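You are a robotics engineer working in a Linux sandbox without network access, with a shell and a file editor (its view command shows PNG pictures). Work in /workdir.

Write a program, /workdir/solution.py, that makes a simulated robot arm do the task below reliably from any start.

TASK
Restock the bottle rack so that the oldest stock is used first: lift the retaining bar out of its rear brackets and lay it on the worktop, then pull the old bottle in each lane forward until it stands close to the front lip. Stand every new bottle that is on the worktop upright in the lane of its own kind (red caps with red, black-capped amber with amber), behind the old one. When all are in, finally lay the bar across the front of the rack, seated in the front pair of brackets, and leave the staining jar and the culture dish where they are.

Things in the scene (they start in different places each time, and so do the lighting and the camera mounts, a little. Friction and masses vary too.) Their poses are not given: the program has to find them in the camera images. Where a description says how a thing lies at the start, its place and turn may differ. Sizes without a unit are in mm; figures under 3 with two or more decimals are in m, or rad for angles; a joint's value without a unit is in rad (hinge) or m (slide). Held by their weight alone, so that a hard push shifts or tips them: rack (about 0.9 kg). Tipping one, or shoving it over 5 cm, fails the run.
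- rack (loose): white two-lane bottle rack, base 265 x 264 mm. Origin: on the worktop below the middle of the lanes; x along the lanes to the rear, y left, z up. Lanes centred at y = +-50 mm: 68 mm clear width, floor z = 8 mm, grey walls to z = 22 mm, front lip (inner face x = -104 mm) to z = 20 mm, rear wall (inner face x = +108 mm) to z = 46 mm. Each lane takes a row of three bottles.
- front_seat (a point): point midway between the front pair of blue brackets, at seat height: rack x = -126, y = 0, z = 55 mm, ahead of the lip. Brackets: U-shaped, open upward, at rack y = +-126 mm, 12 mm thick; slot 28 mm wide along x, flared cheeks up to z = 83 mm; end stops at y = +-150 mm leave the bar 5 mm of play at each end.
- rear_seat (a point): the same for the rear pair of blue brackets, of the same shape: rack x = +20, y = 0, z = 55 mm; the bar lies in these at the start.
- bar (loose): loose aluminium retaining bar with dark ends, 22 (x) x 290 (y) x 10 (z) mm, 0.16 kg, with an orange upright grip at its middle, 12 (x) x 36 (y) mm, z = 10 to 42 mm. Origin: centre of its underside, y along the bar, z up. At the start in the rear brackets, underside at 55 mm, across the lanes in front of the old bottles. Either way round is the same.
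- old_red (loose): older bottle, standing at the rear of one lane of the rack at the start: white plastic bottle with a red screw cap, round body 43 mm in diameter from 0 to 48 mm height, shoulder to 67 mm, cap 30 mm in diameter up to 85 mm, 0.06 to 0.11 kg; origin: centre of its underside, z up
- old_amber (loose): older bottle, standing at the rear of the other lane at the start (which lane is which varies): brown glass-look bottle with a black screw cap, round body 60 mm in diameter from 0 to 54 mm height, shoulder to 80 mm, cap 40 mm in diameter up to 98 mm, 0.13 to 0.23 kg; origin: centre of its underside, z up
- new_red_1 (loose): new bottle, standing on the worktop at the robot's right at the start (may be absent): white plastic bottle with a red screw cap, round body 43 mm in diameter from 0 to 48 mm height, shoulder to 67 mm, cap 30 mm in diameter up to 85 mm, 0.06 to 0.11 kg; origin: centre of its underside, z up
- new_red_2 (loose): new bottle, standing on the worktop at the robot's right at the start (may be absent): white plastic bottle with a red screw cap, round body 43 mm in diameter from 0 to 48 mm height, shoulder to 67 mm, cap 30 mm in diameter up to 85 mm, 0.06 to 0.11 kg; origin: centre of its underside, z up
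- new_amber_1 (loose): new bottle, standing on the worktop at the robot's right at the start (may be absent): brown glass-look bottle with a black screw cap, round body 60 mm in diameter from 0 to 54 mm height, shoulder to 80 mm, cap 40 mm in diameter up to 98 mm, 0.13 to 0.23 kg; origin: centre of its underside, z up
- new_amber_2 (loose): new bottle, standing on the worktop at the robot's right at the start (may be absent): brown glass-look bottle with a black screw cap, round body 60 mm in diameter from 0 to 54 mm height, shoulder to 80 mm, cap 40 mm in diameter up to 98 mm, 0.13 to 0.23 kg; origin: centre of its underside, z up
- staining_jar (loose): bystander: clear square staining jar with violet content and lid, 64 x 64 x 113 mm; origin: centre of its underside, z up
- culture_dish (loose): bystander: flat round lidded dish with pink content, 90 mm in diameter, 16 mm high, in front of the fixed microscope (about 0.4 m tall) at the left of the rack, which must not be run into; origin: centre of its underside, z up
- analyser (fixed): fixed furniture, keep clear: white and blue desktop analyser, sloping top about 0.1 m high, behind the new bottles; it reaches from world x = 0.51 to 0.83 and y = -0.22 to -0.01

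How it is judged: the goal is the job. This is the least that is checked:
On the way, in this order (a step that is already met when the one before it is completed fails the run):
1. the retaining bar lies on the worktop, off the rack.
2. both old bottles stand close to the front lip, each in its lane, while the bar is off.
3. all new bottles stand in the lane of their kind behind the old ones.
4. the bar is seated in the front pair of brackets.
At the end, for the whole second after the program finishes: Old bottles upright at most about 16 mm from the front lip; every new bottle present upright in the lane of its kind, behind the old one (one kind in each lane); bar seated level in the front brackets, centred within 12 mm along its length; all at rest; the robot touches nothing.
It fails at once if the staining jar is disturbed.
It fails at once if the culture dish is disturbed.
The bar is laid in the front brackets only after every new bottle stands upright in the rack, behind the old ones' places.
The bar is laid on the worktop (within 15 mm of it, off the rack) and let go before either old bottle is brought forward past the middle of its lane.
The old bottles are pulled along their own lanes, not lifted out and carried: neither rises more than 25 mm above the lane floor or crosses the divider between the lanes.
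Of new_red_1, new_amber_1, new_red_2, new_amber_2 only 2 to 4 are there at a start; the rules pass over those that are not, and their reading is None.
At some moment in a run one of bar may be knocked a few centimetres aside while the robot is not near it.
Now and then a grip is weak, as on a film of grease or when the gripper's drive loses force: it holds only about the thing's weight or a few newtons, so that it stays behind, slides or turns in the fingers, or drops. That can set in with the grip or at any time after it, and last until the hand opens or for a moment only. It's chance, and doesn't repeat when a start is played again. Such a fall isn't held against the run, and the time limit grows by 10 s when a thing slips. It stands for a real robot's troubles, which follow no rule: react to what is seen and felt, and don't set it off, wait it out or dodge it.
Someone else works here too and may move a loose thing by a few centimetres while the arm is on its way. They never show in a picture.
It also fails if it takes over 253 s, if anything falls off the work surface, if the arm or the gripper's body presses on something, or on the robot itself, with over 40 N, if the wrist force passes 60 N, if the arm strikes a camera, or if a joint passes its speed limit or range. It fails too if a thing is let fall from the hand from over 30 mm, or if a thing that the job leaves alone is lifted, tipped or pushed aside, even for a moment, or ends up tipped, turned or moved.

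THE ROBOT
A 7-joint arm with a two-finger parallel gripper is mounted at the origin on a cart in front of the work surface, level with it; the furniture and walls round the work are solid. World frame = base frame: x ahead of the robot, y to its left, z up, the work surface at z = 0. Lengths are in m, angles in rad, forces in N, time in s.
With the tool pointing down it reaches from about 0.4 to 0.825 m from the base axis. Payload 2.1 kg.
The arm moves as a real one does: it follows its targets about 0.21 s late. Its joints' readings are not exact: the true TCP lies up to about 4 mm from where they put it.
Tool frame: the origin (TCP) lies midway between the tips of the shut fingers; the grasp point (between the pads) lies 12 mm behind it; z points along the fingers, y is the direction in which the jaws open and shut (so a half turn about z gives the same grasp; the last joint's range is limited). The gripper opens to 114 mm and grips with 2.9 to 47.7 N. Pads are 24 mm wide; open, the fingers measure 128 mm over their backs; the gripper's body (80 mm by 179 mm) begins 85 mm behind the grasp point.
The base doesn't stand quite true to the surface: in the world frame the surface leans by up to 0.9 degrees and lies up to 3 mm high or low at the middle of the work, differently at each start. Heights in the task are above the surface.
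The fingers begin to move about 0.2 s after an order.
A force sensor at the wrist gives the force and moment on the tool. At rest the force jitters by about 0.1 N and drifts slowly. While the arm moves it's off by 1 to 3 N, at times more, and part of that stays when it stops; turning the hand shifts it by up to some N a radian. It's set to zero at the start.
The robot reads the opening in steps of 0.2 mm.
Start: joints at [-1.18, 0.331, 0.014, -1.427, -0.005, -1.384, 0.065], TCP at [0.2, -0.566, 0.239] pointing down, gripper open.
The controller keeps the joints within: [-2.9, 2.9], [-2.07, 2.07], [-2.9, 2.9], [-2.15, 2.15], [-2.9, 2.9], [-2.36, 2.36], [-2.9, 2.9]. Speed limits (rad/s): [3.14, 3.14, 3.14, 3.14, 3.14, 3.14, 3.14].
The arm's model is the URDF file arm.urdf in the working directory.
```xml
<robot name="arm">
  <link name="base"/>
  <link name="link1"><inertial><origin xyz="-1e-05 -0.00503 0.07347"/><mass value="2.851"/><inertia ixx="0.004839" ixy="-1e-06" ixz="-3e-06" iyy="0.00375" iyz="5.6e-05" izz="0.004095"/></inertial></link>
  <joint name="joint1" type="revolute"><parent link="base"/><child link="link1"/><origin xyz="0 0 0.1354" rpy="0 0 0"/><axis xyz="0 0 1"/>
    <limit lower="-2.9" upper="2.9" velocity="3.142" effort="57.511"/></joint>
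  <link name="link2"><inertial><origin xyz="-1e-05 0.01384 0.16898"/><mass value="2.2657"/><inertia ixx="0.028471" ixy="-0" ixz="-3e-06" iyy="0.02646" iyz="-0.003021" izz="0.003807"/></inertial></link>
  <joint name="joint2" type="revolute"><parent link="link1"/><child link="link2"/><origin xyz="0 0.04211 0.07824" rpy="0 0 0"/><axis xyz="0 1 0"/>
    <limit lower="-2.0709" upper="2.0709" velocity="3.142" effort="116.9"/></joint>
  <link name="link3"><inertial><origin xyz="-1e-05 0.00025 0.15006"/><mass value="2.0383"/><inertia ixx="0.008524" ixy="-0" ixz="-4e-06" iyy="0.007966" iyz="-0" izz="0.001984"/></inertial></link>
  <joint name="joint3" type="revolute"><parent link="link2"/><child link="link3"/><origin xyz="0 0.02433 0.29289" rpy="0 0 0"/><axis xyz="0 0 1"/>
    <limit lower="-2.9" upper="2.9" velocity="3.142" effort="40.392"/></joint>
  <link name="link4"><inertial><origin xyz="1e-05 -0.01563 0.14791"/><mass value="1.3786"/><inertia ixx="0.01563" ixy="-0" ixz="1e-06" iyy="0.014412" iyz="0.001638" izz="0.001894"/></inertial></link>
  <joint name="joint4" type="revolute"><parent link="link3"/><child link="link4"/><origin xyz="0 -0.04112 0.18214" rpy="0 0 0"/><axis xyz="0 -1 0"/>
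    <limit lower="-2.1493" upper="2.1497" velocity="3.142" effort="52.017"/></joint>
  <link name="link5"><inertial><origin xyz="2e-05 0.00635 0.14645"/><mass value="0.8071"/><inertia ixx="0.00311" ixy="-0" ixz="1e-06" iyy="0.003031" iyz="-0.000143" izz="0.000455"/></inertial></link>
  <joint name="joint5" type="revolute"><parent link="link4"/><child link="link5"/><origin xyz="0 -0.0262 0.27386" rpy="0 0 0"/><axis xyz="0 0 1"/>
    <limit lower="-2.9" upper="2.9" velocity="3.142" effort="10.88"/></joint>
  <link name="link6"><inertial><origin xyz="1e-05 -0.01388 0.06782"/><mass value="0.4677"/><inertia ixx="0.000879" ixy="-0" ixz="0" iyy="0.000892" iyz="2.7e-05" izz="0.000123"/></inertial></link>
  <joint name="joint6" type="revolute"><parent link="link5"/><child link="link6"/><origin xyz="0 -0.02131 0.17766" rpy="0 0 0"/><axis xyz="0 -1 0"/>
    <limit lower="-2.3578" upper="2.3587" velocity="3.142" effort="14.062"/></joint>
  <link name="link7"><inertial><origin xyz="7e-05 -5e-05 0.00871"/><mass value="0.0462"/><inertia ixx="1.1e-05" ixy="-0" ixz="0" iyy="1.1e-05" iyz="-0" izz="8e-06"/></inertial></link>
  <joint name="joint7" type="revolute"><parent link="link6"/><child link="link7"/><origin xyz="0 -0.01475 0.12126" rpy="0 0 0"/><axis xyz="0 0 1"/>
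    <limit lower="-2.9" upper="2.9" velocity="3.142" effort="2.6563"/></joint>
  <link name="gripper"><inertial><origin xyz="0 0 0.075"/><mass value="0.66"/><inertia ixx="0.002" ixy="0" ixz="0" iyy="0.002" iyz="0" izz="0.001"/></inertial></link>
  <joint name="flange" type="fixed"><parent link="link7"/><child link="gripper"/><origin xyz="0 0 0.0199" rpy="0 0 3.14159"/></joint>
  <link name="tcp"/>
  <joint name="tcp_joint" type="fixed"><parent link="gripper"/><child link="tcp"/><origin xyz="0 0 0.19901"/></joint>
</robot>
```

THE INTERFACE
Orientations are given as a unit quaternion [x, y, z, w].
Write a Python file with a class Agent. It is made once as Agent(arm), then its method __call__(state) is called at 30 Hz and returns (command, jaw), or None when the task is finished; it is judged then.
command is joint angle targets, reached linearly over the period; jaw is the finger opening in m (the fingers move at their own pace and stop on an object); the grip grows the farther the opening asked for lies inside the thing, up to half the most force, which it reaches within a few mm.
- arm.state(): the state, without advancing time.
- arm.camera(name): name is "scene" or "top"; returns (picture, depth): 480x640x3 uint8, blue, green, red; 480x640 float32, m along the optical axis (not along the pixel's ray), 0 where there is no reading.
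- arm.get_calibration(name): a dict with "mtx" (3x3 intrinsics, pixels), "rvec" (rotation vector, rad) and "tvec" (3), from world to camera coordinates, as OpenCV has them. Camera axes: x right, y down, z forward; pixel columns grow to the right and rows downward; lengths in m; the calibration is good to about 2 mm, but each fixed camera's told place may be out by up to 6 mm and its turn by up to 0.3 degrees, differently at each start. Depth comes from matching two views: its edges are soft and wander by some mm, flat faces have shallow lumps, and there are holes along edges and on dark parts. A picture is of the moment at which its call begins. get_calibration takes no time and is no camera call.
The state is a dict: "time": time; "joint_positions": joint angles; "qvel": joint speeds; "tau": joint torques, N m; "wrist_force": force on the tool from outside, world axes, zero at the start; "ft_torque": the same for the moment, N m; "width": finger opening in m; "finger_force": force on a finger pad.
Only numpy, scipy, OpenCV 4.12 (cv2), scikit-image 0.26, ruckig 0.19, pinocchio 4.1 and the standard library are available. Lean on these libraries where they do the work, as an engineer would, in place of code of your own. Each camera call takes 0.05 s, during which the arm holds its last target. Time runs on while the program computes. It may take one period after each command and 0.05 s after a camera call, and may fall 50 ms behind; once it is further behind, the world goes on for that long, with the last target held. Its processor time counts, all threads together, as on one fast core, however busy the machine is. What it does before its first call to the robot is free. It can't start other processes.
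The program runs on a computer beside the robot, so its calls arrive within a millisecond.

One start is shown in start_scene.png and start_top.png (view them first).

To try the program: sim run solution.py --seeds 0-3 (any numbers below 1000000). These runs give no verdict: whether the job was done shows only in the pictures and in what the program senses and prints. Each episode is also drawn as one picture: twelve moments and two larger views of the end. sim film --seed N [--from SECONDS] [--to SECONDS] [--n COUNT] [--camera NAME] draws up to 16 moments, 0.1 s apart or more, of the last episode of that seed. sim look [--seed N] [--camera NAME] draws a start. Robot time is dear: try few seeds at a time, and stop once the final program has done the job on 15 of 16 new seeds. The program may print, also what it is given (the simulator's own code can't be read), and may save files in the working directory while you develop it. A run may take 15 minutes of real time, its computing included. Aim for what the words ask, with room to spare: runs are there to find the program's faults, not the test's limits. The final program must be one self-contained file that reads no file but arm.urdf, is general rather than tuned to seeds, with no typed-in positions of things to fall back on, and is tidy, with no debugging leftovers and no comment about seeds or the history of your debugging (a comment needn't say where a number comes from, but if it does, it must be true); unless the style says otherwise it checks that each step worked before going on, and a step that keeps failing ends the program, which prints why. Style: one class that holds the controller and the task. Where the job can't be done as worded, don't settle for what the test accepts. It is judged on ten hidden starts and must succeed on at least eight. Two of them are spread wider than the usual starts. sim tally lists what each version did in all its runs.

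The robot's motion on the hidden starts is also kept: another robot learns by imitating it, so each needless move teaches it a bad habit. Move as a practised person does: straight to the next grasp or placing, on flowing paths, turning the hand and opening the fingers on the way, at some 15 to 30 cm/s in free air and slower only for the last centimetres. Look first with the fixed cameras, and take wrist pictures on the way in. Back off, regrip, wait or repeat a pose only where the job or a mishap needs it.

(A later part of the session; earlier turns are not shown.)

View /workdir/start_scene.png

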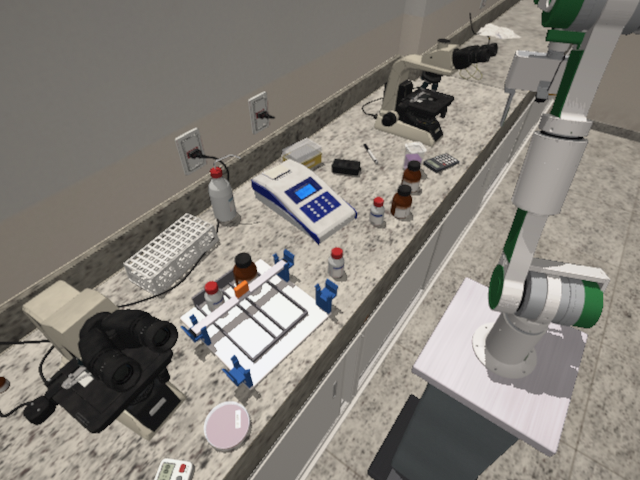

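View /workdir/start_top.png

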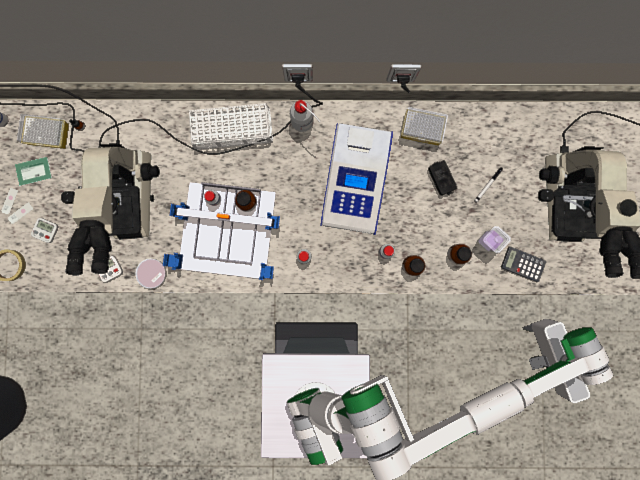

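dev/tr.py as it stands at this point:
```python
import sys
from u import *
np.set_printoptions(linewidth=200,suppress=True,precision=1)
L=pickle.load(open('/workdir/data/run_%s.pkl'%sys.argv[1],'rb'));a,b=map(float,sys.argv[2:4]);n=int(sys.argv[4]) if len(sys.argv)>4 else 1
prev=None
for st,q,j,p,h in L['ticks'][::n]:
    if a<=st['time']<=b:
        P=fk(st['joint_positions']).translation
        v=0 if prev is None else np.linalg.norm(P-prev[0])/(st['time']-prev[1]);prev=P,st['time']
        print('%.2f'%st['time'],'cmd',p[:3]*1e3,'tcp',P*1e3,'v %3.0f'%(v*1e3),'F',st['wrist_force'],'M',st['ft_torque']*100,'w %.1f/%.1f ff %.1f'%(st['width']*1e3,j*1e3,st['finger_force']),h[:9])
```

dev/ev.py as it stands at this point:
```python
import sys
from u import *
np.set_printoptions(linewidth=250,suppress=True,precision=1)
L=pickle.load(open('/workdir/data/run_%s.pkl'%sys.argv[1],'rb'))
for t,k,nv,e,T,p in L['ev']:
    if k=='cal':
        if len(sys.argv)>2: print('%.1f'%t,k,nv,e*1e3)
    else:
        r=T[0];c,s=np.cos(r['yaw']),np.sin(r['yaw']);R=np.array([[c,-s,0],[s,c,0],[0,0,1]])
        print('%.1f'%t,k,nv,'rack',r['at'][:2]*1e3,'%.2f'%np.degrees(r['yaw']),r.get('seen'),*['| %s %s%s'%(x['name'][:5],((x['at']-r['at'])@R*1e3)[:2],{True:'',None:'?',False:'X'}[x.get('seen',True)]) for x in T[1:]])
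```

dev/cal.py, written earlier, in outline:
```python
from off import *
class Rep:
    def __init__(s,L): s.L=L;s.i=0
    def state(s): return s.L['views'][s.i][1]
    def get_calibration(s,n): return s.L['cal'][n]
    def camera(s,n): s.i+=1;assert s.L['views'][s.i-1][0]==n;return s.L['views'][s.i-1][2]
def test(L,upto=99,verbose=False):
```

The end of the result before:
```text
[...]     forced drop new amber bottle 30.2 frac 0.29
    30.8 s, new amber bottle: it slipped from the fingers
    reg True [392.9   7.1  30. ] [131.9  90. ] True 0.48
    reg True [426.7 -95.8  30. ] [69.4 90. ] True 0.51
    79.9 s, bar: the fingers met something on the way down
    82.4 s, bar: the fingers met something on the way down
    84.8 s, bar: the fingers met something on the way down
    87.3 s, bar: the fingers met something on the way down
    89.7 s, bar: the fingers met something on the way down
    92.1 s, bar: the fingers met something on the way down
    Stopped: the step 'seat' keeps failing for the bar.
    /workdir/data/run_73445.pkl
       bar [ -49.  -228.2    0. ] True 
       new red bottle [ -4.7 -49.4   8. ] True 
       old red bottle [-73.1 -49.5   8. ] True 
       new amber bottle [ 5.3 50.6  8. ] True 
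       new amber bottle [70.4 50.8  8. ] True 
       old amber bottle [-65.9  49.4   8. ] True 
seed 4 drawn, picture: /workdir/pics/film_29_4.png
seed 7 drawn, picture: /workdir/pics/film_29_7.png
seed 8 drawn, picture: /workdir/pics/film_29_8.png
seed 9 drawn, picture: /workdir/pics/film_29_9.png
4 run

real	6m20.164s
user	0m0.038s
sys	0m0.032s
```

```bash
cd /workdir; python3 dev/tr.py 48499 38 40.6 3; echo; python3 dev/tr.py 11894 28.5 30.5 3; echo; python3 dev/tr.py 9548 29.5 31.3 3; echo; python3 dev/tr.py 73445 78.6 80.3 2;  python3 dev/ev.py 73445 | cut -c1-70 | tail -22
cat > dev/shot.py <<'E'
from cal import *
T=[]
for arg in sys.argv[1:]:
    r,tt=arg.split(':');L=run(r);e=min([e for e in L['ev'] if e[1] in('reg','look')][::-1],key=lambda e:abs(e[0]-float(tt)));a,F=at_event(L,e,e);F.i=e[2]-2;V=[a._view(n) for n in S.CAMERAS]
    T.append(np.hstack([overlay(a,V[0].picture,'top')[430:930,450:1500],overlay(a,V[1].picture,'scene')[530:1030,550:1400]]))
cv2.imwrite('pics/g.png',np.vstack(T))
E
python3 dev/shot.py 48499:36 11894:27 9548:27.5 73445:74
```

View /workdir/pics/g.png

```text
38.05 cmd [514.1   4.4 152.7] tcp [492.3   7.2 142.6] v   0 F [ 3.5  0.9 -0.4] M [ 34.7 -27.2   7.5] w 52.9/53.0 ff 0.0 
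38.15 cmd [516.1   3.6 148.4] tcp [501.3   3.4 142.5] v  98 F [ 3.   0.9 -0.3] M [ 35.7 -26.6   9.1] w 52.9/53.0 ff 0.0 
38.25 cmd [516.2   3.6 136.4] tcp [507.5   1.  142.3] v  66 F [ 3.3  1.2 -0.3] M [ 35.9 -24.6   9.2] w 52.9/53.0 ff 0.0 
38.35 cmd [516.2   3.6 117.7] tcp [510.7   0.1 139. ] v  47 F [ 3.5  1.5 -0.7] M [ 41.  -23.    4.9] w 52.9/53.0 ff 0.0 
38.45 cmd [516.2   3.6  97.6] tcp [514.4  -1.4 130.5] v  94 F [3.5 1.8 0.4] M [ 34.9 -25.1  10.2] w 52.9/53.0 ff 0.0 
38.55 cmd [516.2   3.6  81.9] tcp [514.8  -2.5 115.2] v 152 F [ 3.1  2.2 -0.4] M [ 38.  -22.4   8.4] w 52.9/53.0 ff 0.0 
38.65 cmd [516.2   3.6  74. ] tcp [514.2  -3.4  97.9] v 174 F [ 2.9 -0.2 -2.1] M [ 41.9 -25.1   9.3] w 52.9/53.0 ff 0.0 
38.75 cmd [516.2   3.6  71.4] tcp [513.5  -3.9  83.2] v 147 F [ 2.4  1.7 -1.5] M [ 41.8 -23.9   8.2] w 52.9/53.0 ff 0.0 
38.85 cmd [516.2   3.6  69.6] tcp [513.2  -4.3  73.8] v  94 F [ 2.5  0.6 -0.9] M [ 41.1 -24.1   6.9] w 52.9/53.0 ff 0.0 
38.95 cmd [516.2   3.6  67.8] tcp [513.1  -4.5  68.6] v  52 F [ 3.1  0.7 -0.9] M [ 41.2 -26.3   8.2] w 52.9/53.0 ff 0.0 
39.05 cmd [516.2   3.6  66. ] tcp [513.1  -4.6  65.4] v  32 F [3.2 0.8 0.1] M [ 37.8 -22.3   7. ] w 52.9/53.0 ff 0.0 
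39.15 cmd [516.2   3.6  64.2] tcp [513.1  -4.6  63. ] v  24 F [ 3.5  1.  -0.4] M [ 40.9 -23.    9.9] w 52.9/53.0 ff 0.0 
39.25 cmd [516.2   3.6  62.4] tcp [513.   -4.6  61. ] v  21 F [ 3.   1.4 -0.7] M [ 38.6 -22.2   7.7] w 52.9/53.0 ff 0.0 
39.35 cmd [516.2   3.6  60.6] tcp [512.9  -4.6  59. ] v  19 F [ 3.2  1.1 -0.5] M [ 40.3 -23.2   7. ] w 52.9/53.0 ff 0.0 
39.45 cmd [516.2   3.6  58.8] tcp [512.9  -4.7  57.2] v  19 F [ 3.1  1.2 -0.6] M [ 38.9 -24.9   7.8] w 52.9/53.0 ff 0.0 
39.55 cmd [516.2   3.6  57. ] tcp [512.8  -4.7  55.3] v  18 F [ 3.4  0.7 -0.5] M [ 40.  -24.8   8.7] w 52.9/53.0 ff 0.0 
39.65 cmd [516.2   3.6  55.2] tcp [512.8  -4.7  53.5] v  18 F [ 3.6  1.4 -0.8] M [ 39.8 -25.7   7.7] w 52.9/53.0 ff 0.0 
39.75 cmd [516.2   3.6  53.4] tcp [512.8  -4.7  51.7] v  18 F [ 3.2  1.1 -1. ] M [ 39.1 -22.7   7.7] w 52.9/53.0 ff 0.0 
39.85 cmd [516.2   3.6  51.6] tcp [512.7  -4.7  49.9] v  18 F [ 3.4  1.3 -0.4] M [ 39.8 -22.5   7.8] w 52.9/53.0 ff 0.0 
39.95 cmd [516.2   3.6  49.8] tcp [512.7  -4.7  48.1] v  18 F [ 3.   1.3 -0.5] M [ 39.7 -24.    7.9] w 52.9/53.0 ff 0.0 
40.05 cmd [516.2   3.6  48. ] tcp [512.7  -4.7  46.3] v  18 F [ 3.   1.5 -0.4] M [ 37.5 -22.5   8.6] w 52.9/53.0 ff 0.0 
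40.15 cmd [516.2   3.6  46.2] tcp [512.7  -4.7  44.5] v  18 F [ 3.4  1.  -0.8] M [ 39.1 -24.4   8.6] w 52.9/53.0 ff 0.0 
40.25 cmd [516.2   3.6  44.4] tcp [512.7  -4.7  42.7] v  18 F [ 3.6  1.4 -0.8] M [ 38.6 -23.9   9.9] w 52.9/53.0 ff 0.0 
40.35 cmd [516.2   3.6  42.6] tcp [512.7  -4.7  41.7] v   9 F [3.1 2.7 3. ] M [ 7.6 -9.9 -3.9] w 52.9/53.0 ff 1.6 
40.45 cmd [516.2   3.5  47.5] tcp [512.7  -4.8  41.5] v   2 F [3.3 4.2 6.7] M [-21.4   5.9  -2.6] w 52.9/53.0 ff 3.1 
40.55 cmd [516.2   3.5  49.8] tcp [512.6  -4.9  41.4] v   1 F [3.9 4.4 7.5] M [-30.2  -0.4   5.5] w 52.9/53.0 ff 3.4 

28.51 cmd [356.4  53.2 182.9] tcp [333.4  63.3 194.9] v   0 F [-1.9  1.2  0.2] M [  7.8 -11.8   0.6] w 76.0/76.0 ff 0.0 
28.61 cmd [364.7  47.4 172.9] tcp [341.6  57.3 184.9] v 142 F [-1.5  2.5 -1.7] M [  8.3 -18.7   3.4] w 76.0/76.0 ff 0.0 
28.71 cmd [373.1  41.5 162.9] tcp [349.5  52.5 174.8] v 136 F [-1.2 -0.1 -1.6] M [ 13.5 -19.3   0.4] w 76.0/76.0 ff 0.0 
28.81 cmd [381.4  35.6 155.1] tcp [357.3  46.4 164.9] v 141 F [-0.1  1.1 -0.4] M [ 11.2 -18.    0. ] w 76.0/76.0 ff 0.0 
28.91 cmd [389.7  29.8 153. ] tcp [365.3  39.3 155.3] v 143 F [-1.2  1.3 -0.9] M [ 17.3 -20.2   0.6] w 76.0/76.0 ff 0.0 
29.01 cmd [398.1  23.9 153. ] tcp [373.3  32.3 148. ] v 129 F [-1.7 -0.8 -0.7] M [ 16.1 -21.    3.2] w 76.0/76.0 ff 0.0 
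29.11 cmd [406.4  18.  153. ] tcp [381.3  26.  144.1] v 109 F [-1.5  1.4  0.5] M [ 20.7 -22.   -0. ] w 76.0/76.0 ff 0.0 
29.21 cmd [414.7  12.2 153. ] tcp [389.5  19.5 142.3] v 106 F [-1.4  1.5 -0.1] M [ 24.8 -20.3   0.7] w 76.0/76.0 ff 0.0 
29.36 cmd [421.2   7.6 153. ] tcp [401.2  10.6 141.3] v  98 F [-1.3  0.5  0.8] M [ 30.4 -21.8  -0.2] w 76.0/76.0 ff 0.0 
29.46 cmd [424.7   5.2 152.7] tcp [407.5   6.5 141.4] v  76 F [-1.4  1.7  1.3] M [ 29.7 -21.7   0.9] w 76.0/76.0 ff 0.0 
29.56 cmd [426.3   4.  148.4] tcp [412.9   2.7 141.4] v  66 F [-1.3  0.1 -0.2] M [ 33.6 -21.5   2.4] w 76.0/76.0 ff 0.0 
29.66 cmd [426.4   4.  136.4] tcp [417.   -0.4 141.4] v  51 F [-2.5 -0.3  0.2] M [ 34.3 -18.6  -0.6] w 76.0/76.0 ff 0.0 
29.76 cmd [426.4   4.  118.4] tcp [419.5  -2.5 138.1] v  46 F [-2.1  0.2  0.6] M [ 33.8 -16.3  -2. ] w 76.0/76.0 ff 0.0 
29.86 cmd [426.4   4.  100. ] tcp [422.6  -3.4 129. ] v  96 F [-2.2  0.6 -0.4] M [ 33.1 -18.7   0.7] w 76.0/76.0 ff 0.0 
29.96 cmd [426.4   4.   86.8] tcp [422.7  -4.1 114.3] v 148 F [-1.4  0.2  0.6] M [ 35.8 -21.1  -0.7] w 76.0/76.0 ff 0.0 
30.06 cmd [426.4   4.   81.3] tcp [422.2  -4.6  98.5] v 158 F [-0.8  2.  -0.1] M [ 37.2 -19.9  -0.8] w 76.0/76.0 ff 0.0 
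30.16 cmd [426.4   4.   79.3] tcp [421.7  -4.8  86. ] v 125 F [-1.5 -0.1 -0.2] M [ 34.8 -16.2  -2.4] w 76.0/76.0 ff 0.3 
30.26 cmd [426.4   4.   77.5] tcp [420.7  -7.7  82. ] v  50 F [-0.6 -0.   6. ] M [-22.4  33.6   9.8] w 76.0/76.0 ff 2.0 
30.36 cmd [426.4   4.   75.7] tcp [420.9 -10.   79.1] v  37 F [-2.1 -0.5  8. ] M [-47.8  83.7  -0.7] w 76.0/76.0 ff 3.0 
30.46 cmd [426.1  -1.3  87.1] tcp [421.  -11.5  77.4] v  23 F [-1.6  0.3 10.8] M [-61.7 100.5   2.2] w 76.0/76.0 ff 3.7 

29.56 cmd [548.3 -56.8  85.6] tcp [549.  -56.1  88.9] v   0 F [ 3.7  0.9 -0.7] M [ 2.2 -1.5 -2.7] w 52.9/53.0 ff 0.0 
29.66 cmd [548.3 -56.8  83.8] tcp [548.4 -56.4  81. ] v  79 F [ 3.4  0.5 -0.2] M [ 2.  -1.  -4.3] w 52.9/53.0 ff 0.0 
29.76 cmd [548.3 -56.8  82. ] tcp [548.2 -56.6  76.5] v  45 F [ 3.5  1.  -0.2] M [ 1.3 -1.6 -4. ] w 52.9/53.0 ff 0.0 
29.86 cmd [548.3 -56.8  80.2] tcp [548.  -56.8  73.7] v  29 F [ 3.2 -0.2  0.1] M [ 1.6 -1.6 -3.2] w 52.9/53.0 ff 0.0 
29.96 cmd [548.3 -56.8  78.4] tcp [547.9 -56.8  71.4] v  23 F [ 3.2  0.6 -0.1] M [ 1.6 -2.3 -1.7] w 52.9/53.0 ff 0.0 
30.06 cmd [548.3 -56.8  76.6] tcp [547.7 -56.9  69.3] v  20 F [3.5 0.5 0.5] M [ 2.5 -1.3 -2.5] w 52.9/53.0 ff 0.0 
30.16 cmd [548.3 -56.8  74.8] tcp [547.6 -56.9  67.4] v  19 F [3.4 0.7 0.2] M [ 2.2 -2.7 -2.4] w 52.9/53.0 ff 0.0 
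30.26 cmd [548.3 -56.8  73. ] tcp [547.6 -56.9  65.5] v  19 F [ 3.4  0.5 -0.2] M [ 1.7 -2.1 -4.4] w 52.9/53.0 ff 0.0 
30.36 cmd [548.3 -56.8  71.2] tcp [547.5 -56.9  63.7] v  18 F [3.2 0.4 0.1] M [ 3.5 -1.8 -3.8] w 52.9/53.0 ff 0.0 
30.46 cmd [548.3 -56.8  69.4] tcp [547.5 -56.9  61.8] v  18 F [3.4 0.9 0.2] M [ 3.3 -2.2 -4.1] w 52.9/53.0 ff 0.0 
30.56 cmd [548.3 -56.8  67.6] tcp [547.4 -56.9  60. ] v  18 F [ 3.8  0.5 -0.2] M [ 1.  -1.3 -3.7] w 52.9/53.0 ff 0.0 
30.66 cmd [548.3 -56.8  65.8] tcp [547.4 -56.9  58.2] v  18 F [ 3.9  0.5 -0.4] M [ 1.3 -2.3 -5.4] w 52.9/53.0 ff 0.0 
30.76 cmd [548.3 -56.8  64. ] tcp [547.4 -56.9  56.4] v  18 F [ 3.7  0.4 -0.4] M [ 3.1 -2.  -2.4] w 52.9/53.0 ff 0.0 
30.86 cmd [548.3 -56.8  62.2] tcp [547.4 -56.9  54.6] v  18 F [ 3.4  0.9 -0.3] M [ 1.9 -1.9 -3.7] w 52.9/53.0 ff 0.0 
30.96 cmd [548.3 -56.8  60.4] tcp [547.4 -56.9  52.8] v  18 F [3.4 0.7 0. ] M [ 2.  -1.8 -4.2] w 52.9/53.0 ff 0.0 
31.06 cmd [548.3 -56.8  58.6] tcp [547.3 -56.9  51. ] v  18 F [3.5 0.8 0.1] M [ 2.9 -2.4 -3.2] w 52.9/53.0 ff 0.2 
31.16 cmd [548.3 -56.8  56.8] tcp [547.4 -56.9  50.5] v   6 F [3.1 1.  5.8] M [-9.3 -3.9 -3. ] w 52.9/53.0 ff 2.9 
31.26 cmd [548.6 -56.7  62.4] tcp [547.6 -56.8  50.2] v   4 F [ 2.4  1.4 10.3] M [-14.2   7.8  -8.4] w 52.9/53.0 ff 5.2 

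78.66 cmd [559.  64. 153.] tcp [583.1 126.6 140.5] v   0 F [-0.4  0.2 -1.1] M [-2.3 -0.7 -0.4] w 21.9/22.0 ff 0.0 
78.72 cmd [553.1  46.4 153. ] tcp [577.2 108.9 140.6] v 280 F [-0.6  1.1 -0.5] M [-1.3 -2.2 -1. ] w 21.9/22.0 ff 0.0 
78.79 cmd [547.5  29.9 153. ] tcp [571.2  91.2 140.8] v 280 F [-0.2  1.6  0.5] M [-0.7 -3.  -1. ] w 21.9/22.0 ff 0.0 
78.86 cmd [542.8  16.  153. ] tcp [565.3  73.5 141. ] v 280 F [-1.5  1.1  0.4] M [-0.1 -0.4 -1.2] w 21.9/22.0 ff 0.0 
78.97 cmd [539.2   5.3 153. ] tcp [555.1  42.6 141.3] v 279 F [-1.3 -0.  -0.7] M [-6.3 -3.2 -1.1] w 21.9/22.0 ff 0.0 
79.04 cmd [536.7  -2.  153. ] tcp [549.   27.4 141.6] v 245 F [-2.1  0.2  0.1] M [-6.9 -1.6  0.7] w 21.9/22.0 ff 0.0 
79.11 cmd [535.4  -6.  152. ] tcp [545.4  16.9 141.4] v 167 F [-2.   0.3 -0.1] M [-4.7 -1.8 -0.5] w 21.9/22.0 ff 0.0 
79.17 cmd [534.9  -7.3 148.4] tcp [542.2   9.4 141. ] v 122 F [-1.9  1.4 -0.9] M [-3.6 -0.3 -0.3] w 21.9/22.0 ff 0.0 
79.24 cmd [534.9  -7.5 141.3] tcp [539.9   4.2 140.2] v  86 F [-2.5  1.5 -0.4] M [-0.6 -2.1 -0.4] w 21.9/22.0 ff 0.0 
79.31 cmd [534.9  -7.5 130.6] tcp [538.2  -0.5 138.3] v  79 F [-1.4  1.5 -0.2] M [-4.7  0.7 -1. ] w 21.9/22.0 ff 0.0 
79.38 cmd [534.9  -7.5 117.2] tcp [537.1  -3.3 134.9] v  69 F [-1.   1.9 -0.1] M [-1.8 -2.8 -0.9] w 21.9/22.0 ff 0.0 
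79.44 cmd [534.9  -7.5 102.6] tcp [536.9  -4.8 129.7] v  81 F [-1.3  1.7 -0.1] M [-1.7 -3.1 -0.7] w 21.9/22.0 ff 0.0 
79.51 cmd [534.9  -7.5  87.9] tcp [536.6  -5.5 120.6] v 137 F [-1.   1.7 -1. ] M [-0.9 -1.3 -1.4] w 21.9/22.0 ff 0.0 
79.58 cmd [534.9  -7.5  73.3] tcp [536.1  -5.8 109.1] v 172 F [-1.5  0.5  1. ] M [-0.8 -1.8 -0.2] w 21.9/22.0 ff 0.0 
79.64 cmd [534.9  -7.5  59. ] tcp [535.9  -6.1  96.3] v 192 F [-1.4  1.1  0.3] M [-0.6 -1.1 -0.7] w 21.9/22.0 ff 0.0 
79.71 cmd [534.9  -7.5  46.7] tcp [535.7  -6.2  82.7] v 205 F [-1.9  1.1  0.1] M [-2.1 -2.3 -1.6] w 21.9/22.0 ff 0.0 
79.78 cmd [534.9  -7.5  37.8] tcp [535.5  -6.2  68.8] v 209 F [-1.7  1.6 -0.1] M [ 1.3 -1.3 -0.7] w 21.9/22.0 ff 0.0 
79.84 cmd [534.9  -7.5  32.4] tcp [535.2  -6.3  55.4] v 200 F [-1.   1.1 -0.9] M [-0.7 -2.7 -0.6] w 21.9/22.0 ff 0.0 
79.91 cmd [534.9  -7.5  30.3] tcp [534.9  -6.4  43.7] v 177 F [-0.6  1.2 -0.7] M [-1.2 -0.7 -2.2] w 21.9/22.0 ff 0.0 
79.97 cmd [535.4  -6.3  53.8] tcp [535.1  -5.4  39.2] v  68 F [-9.9  5.3 36.6] M [ 16.5 158.4  -7.5] w 21.9/22.0 ff 14.1 
80.04 cmd [535.4  -6.3  55.9] tcp [539.4  -0.4  34.5] v 121 F [-0.5  6.   3.6] M [81.7  6.3 -0.8] w 21.9/22.0 ff 3.1 
80.11 cmd [535.4  -6.3  61.2] tcp [539.5  -0.1  34.1] v   9 F [ 1.   5.6 -0.1] M [ 96.  -42.5   6.3] w 21.9/22.0 ff 2.1 
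80.17 cmd [535.4  -6.3  70.1] tcp [536.8  -0.6  35.1] v  45 F [ 1.4  4.3 -0.2] M [ 77.4 -44.8   3. ] w 21.9/22.0 ff 1.5 
80.24 cmd [535.4  -6.3  82.3] tcp [533.1  -2.9  38.3] v  81 F [-1.9  1.7 -0.8] M [ 2.9 -1.3  0.1] w 21.9/22.0 ff 0.0 
52.5 look 46 rack [565.1 223.8] 4.70 True | bar [ -49.  -228.3]? | new
59.6 look 48 rack [565.2 223.6] 4.76 True | bar [ -49.4 -227.8] | new 
61.8 check 49 rack [565.2 223.6] 4.76 True | bar [ -49.4 -227.8] | new
63.2 look 51 rack [565.2 223.6] 4.76 True | bar [ -49.6 -227.9] | new 
65.7 check 52 rack [565.2 223.6] 4.76 True | bar [ -49.6 -227.9] | new
67.4 look 54 rack [565.2 223.4] 4.78 True | bar [ -49.5 -227.6] | new 
70.5 check 55 rack [565.2 223.4] 4.78 True | bar [ -49.5 -227.6] | new
71.8 look 57 rack [565.2 223.6] 4.76 True | bar [ -49.4 -227.8] | new 
75.3 check 58 rack [565.2 223.6] 4.76 True | bar [ -49.4 -227.8] | new
77.0 look 60 rack [565.2 223.4] 4.77 True | bar [ -49.4 -227.6] | new 
78.9 check 61 rack [565.2 223.4] 4.77 True | bar [ -49.4 -227.6] | new
81.2 look 63 rack [564.9 223.9] 4.72 True | bar [ -49.  -228.2] | new 
81.2 check 64 rack [564.9 223.9] 4.72 True | bar [ -49.  -228.2] | new
83.6 look 66 rack [564.9 223.9] 4.72 True | bar [ -49.  -228.2] | new 
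83.6 check 67 rack [564.9 223.9] 4.72 True | bar [ -49.  -228.2] | new
86.1 look 69 rack [564.9 223.9] 4.72 True | bar [ -49.  -228.2] | new 
86.1 check 70 rack [564.9 223.9] 4.72 True | bar [ -49.  -228.2] | new
88.5 look 72 rack [564.9 223.9] 4.72 True | bar [ -49.  -228.2] | new 
88.5 check 73 rack [564.9 223.9] 4.72 True | bar [ -49.  -228.2] | new
90.9 look 75 rack [564.9 223.9] 4.72 True | bar [ -49.  -228.2] | new 
90.9 check 76 rack [564.9 223.9] 4.72 True | bar [ -49.  -228.2] | new
93.4 look 78 rack [565.  223.9] 4.72 True | bar [ -49.  -228.2] | new
```

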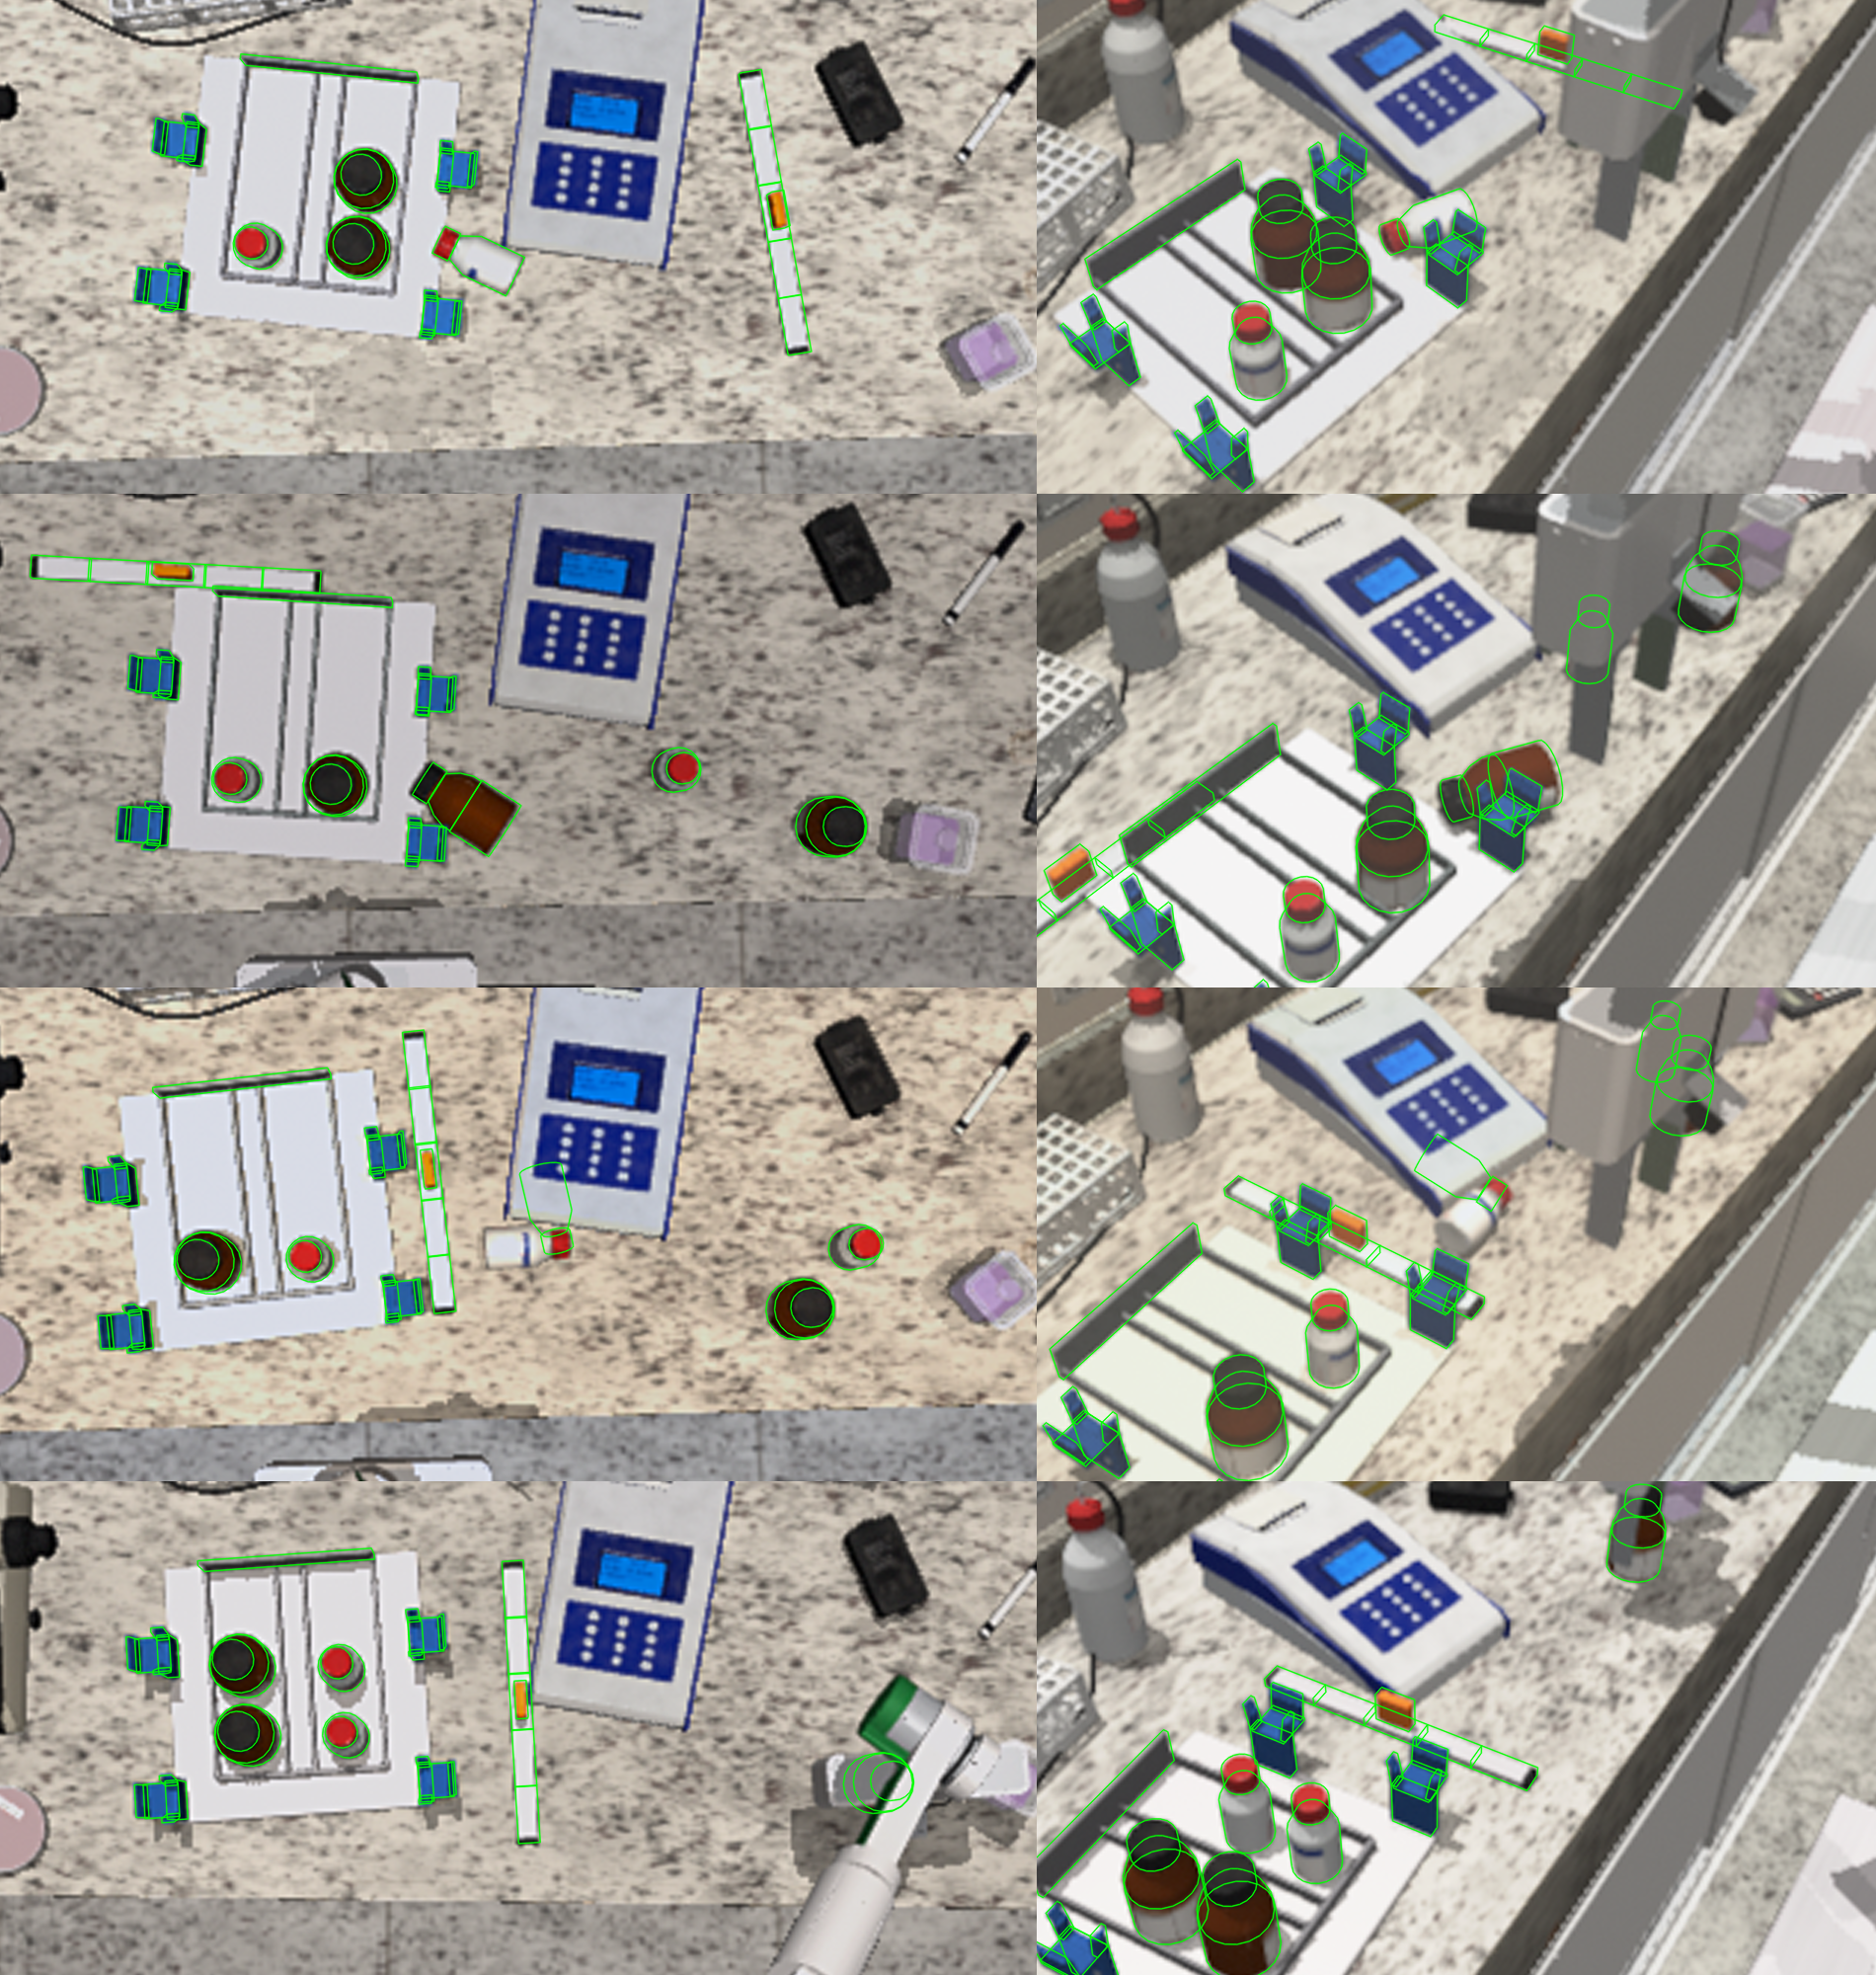

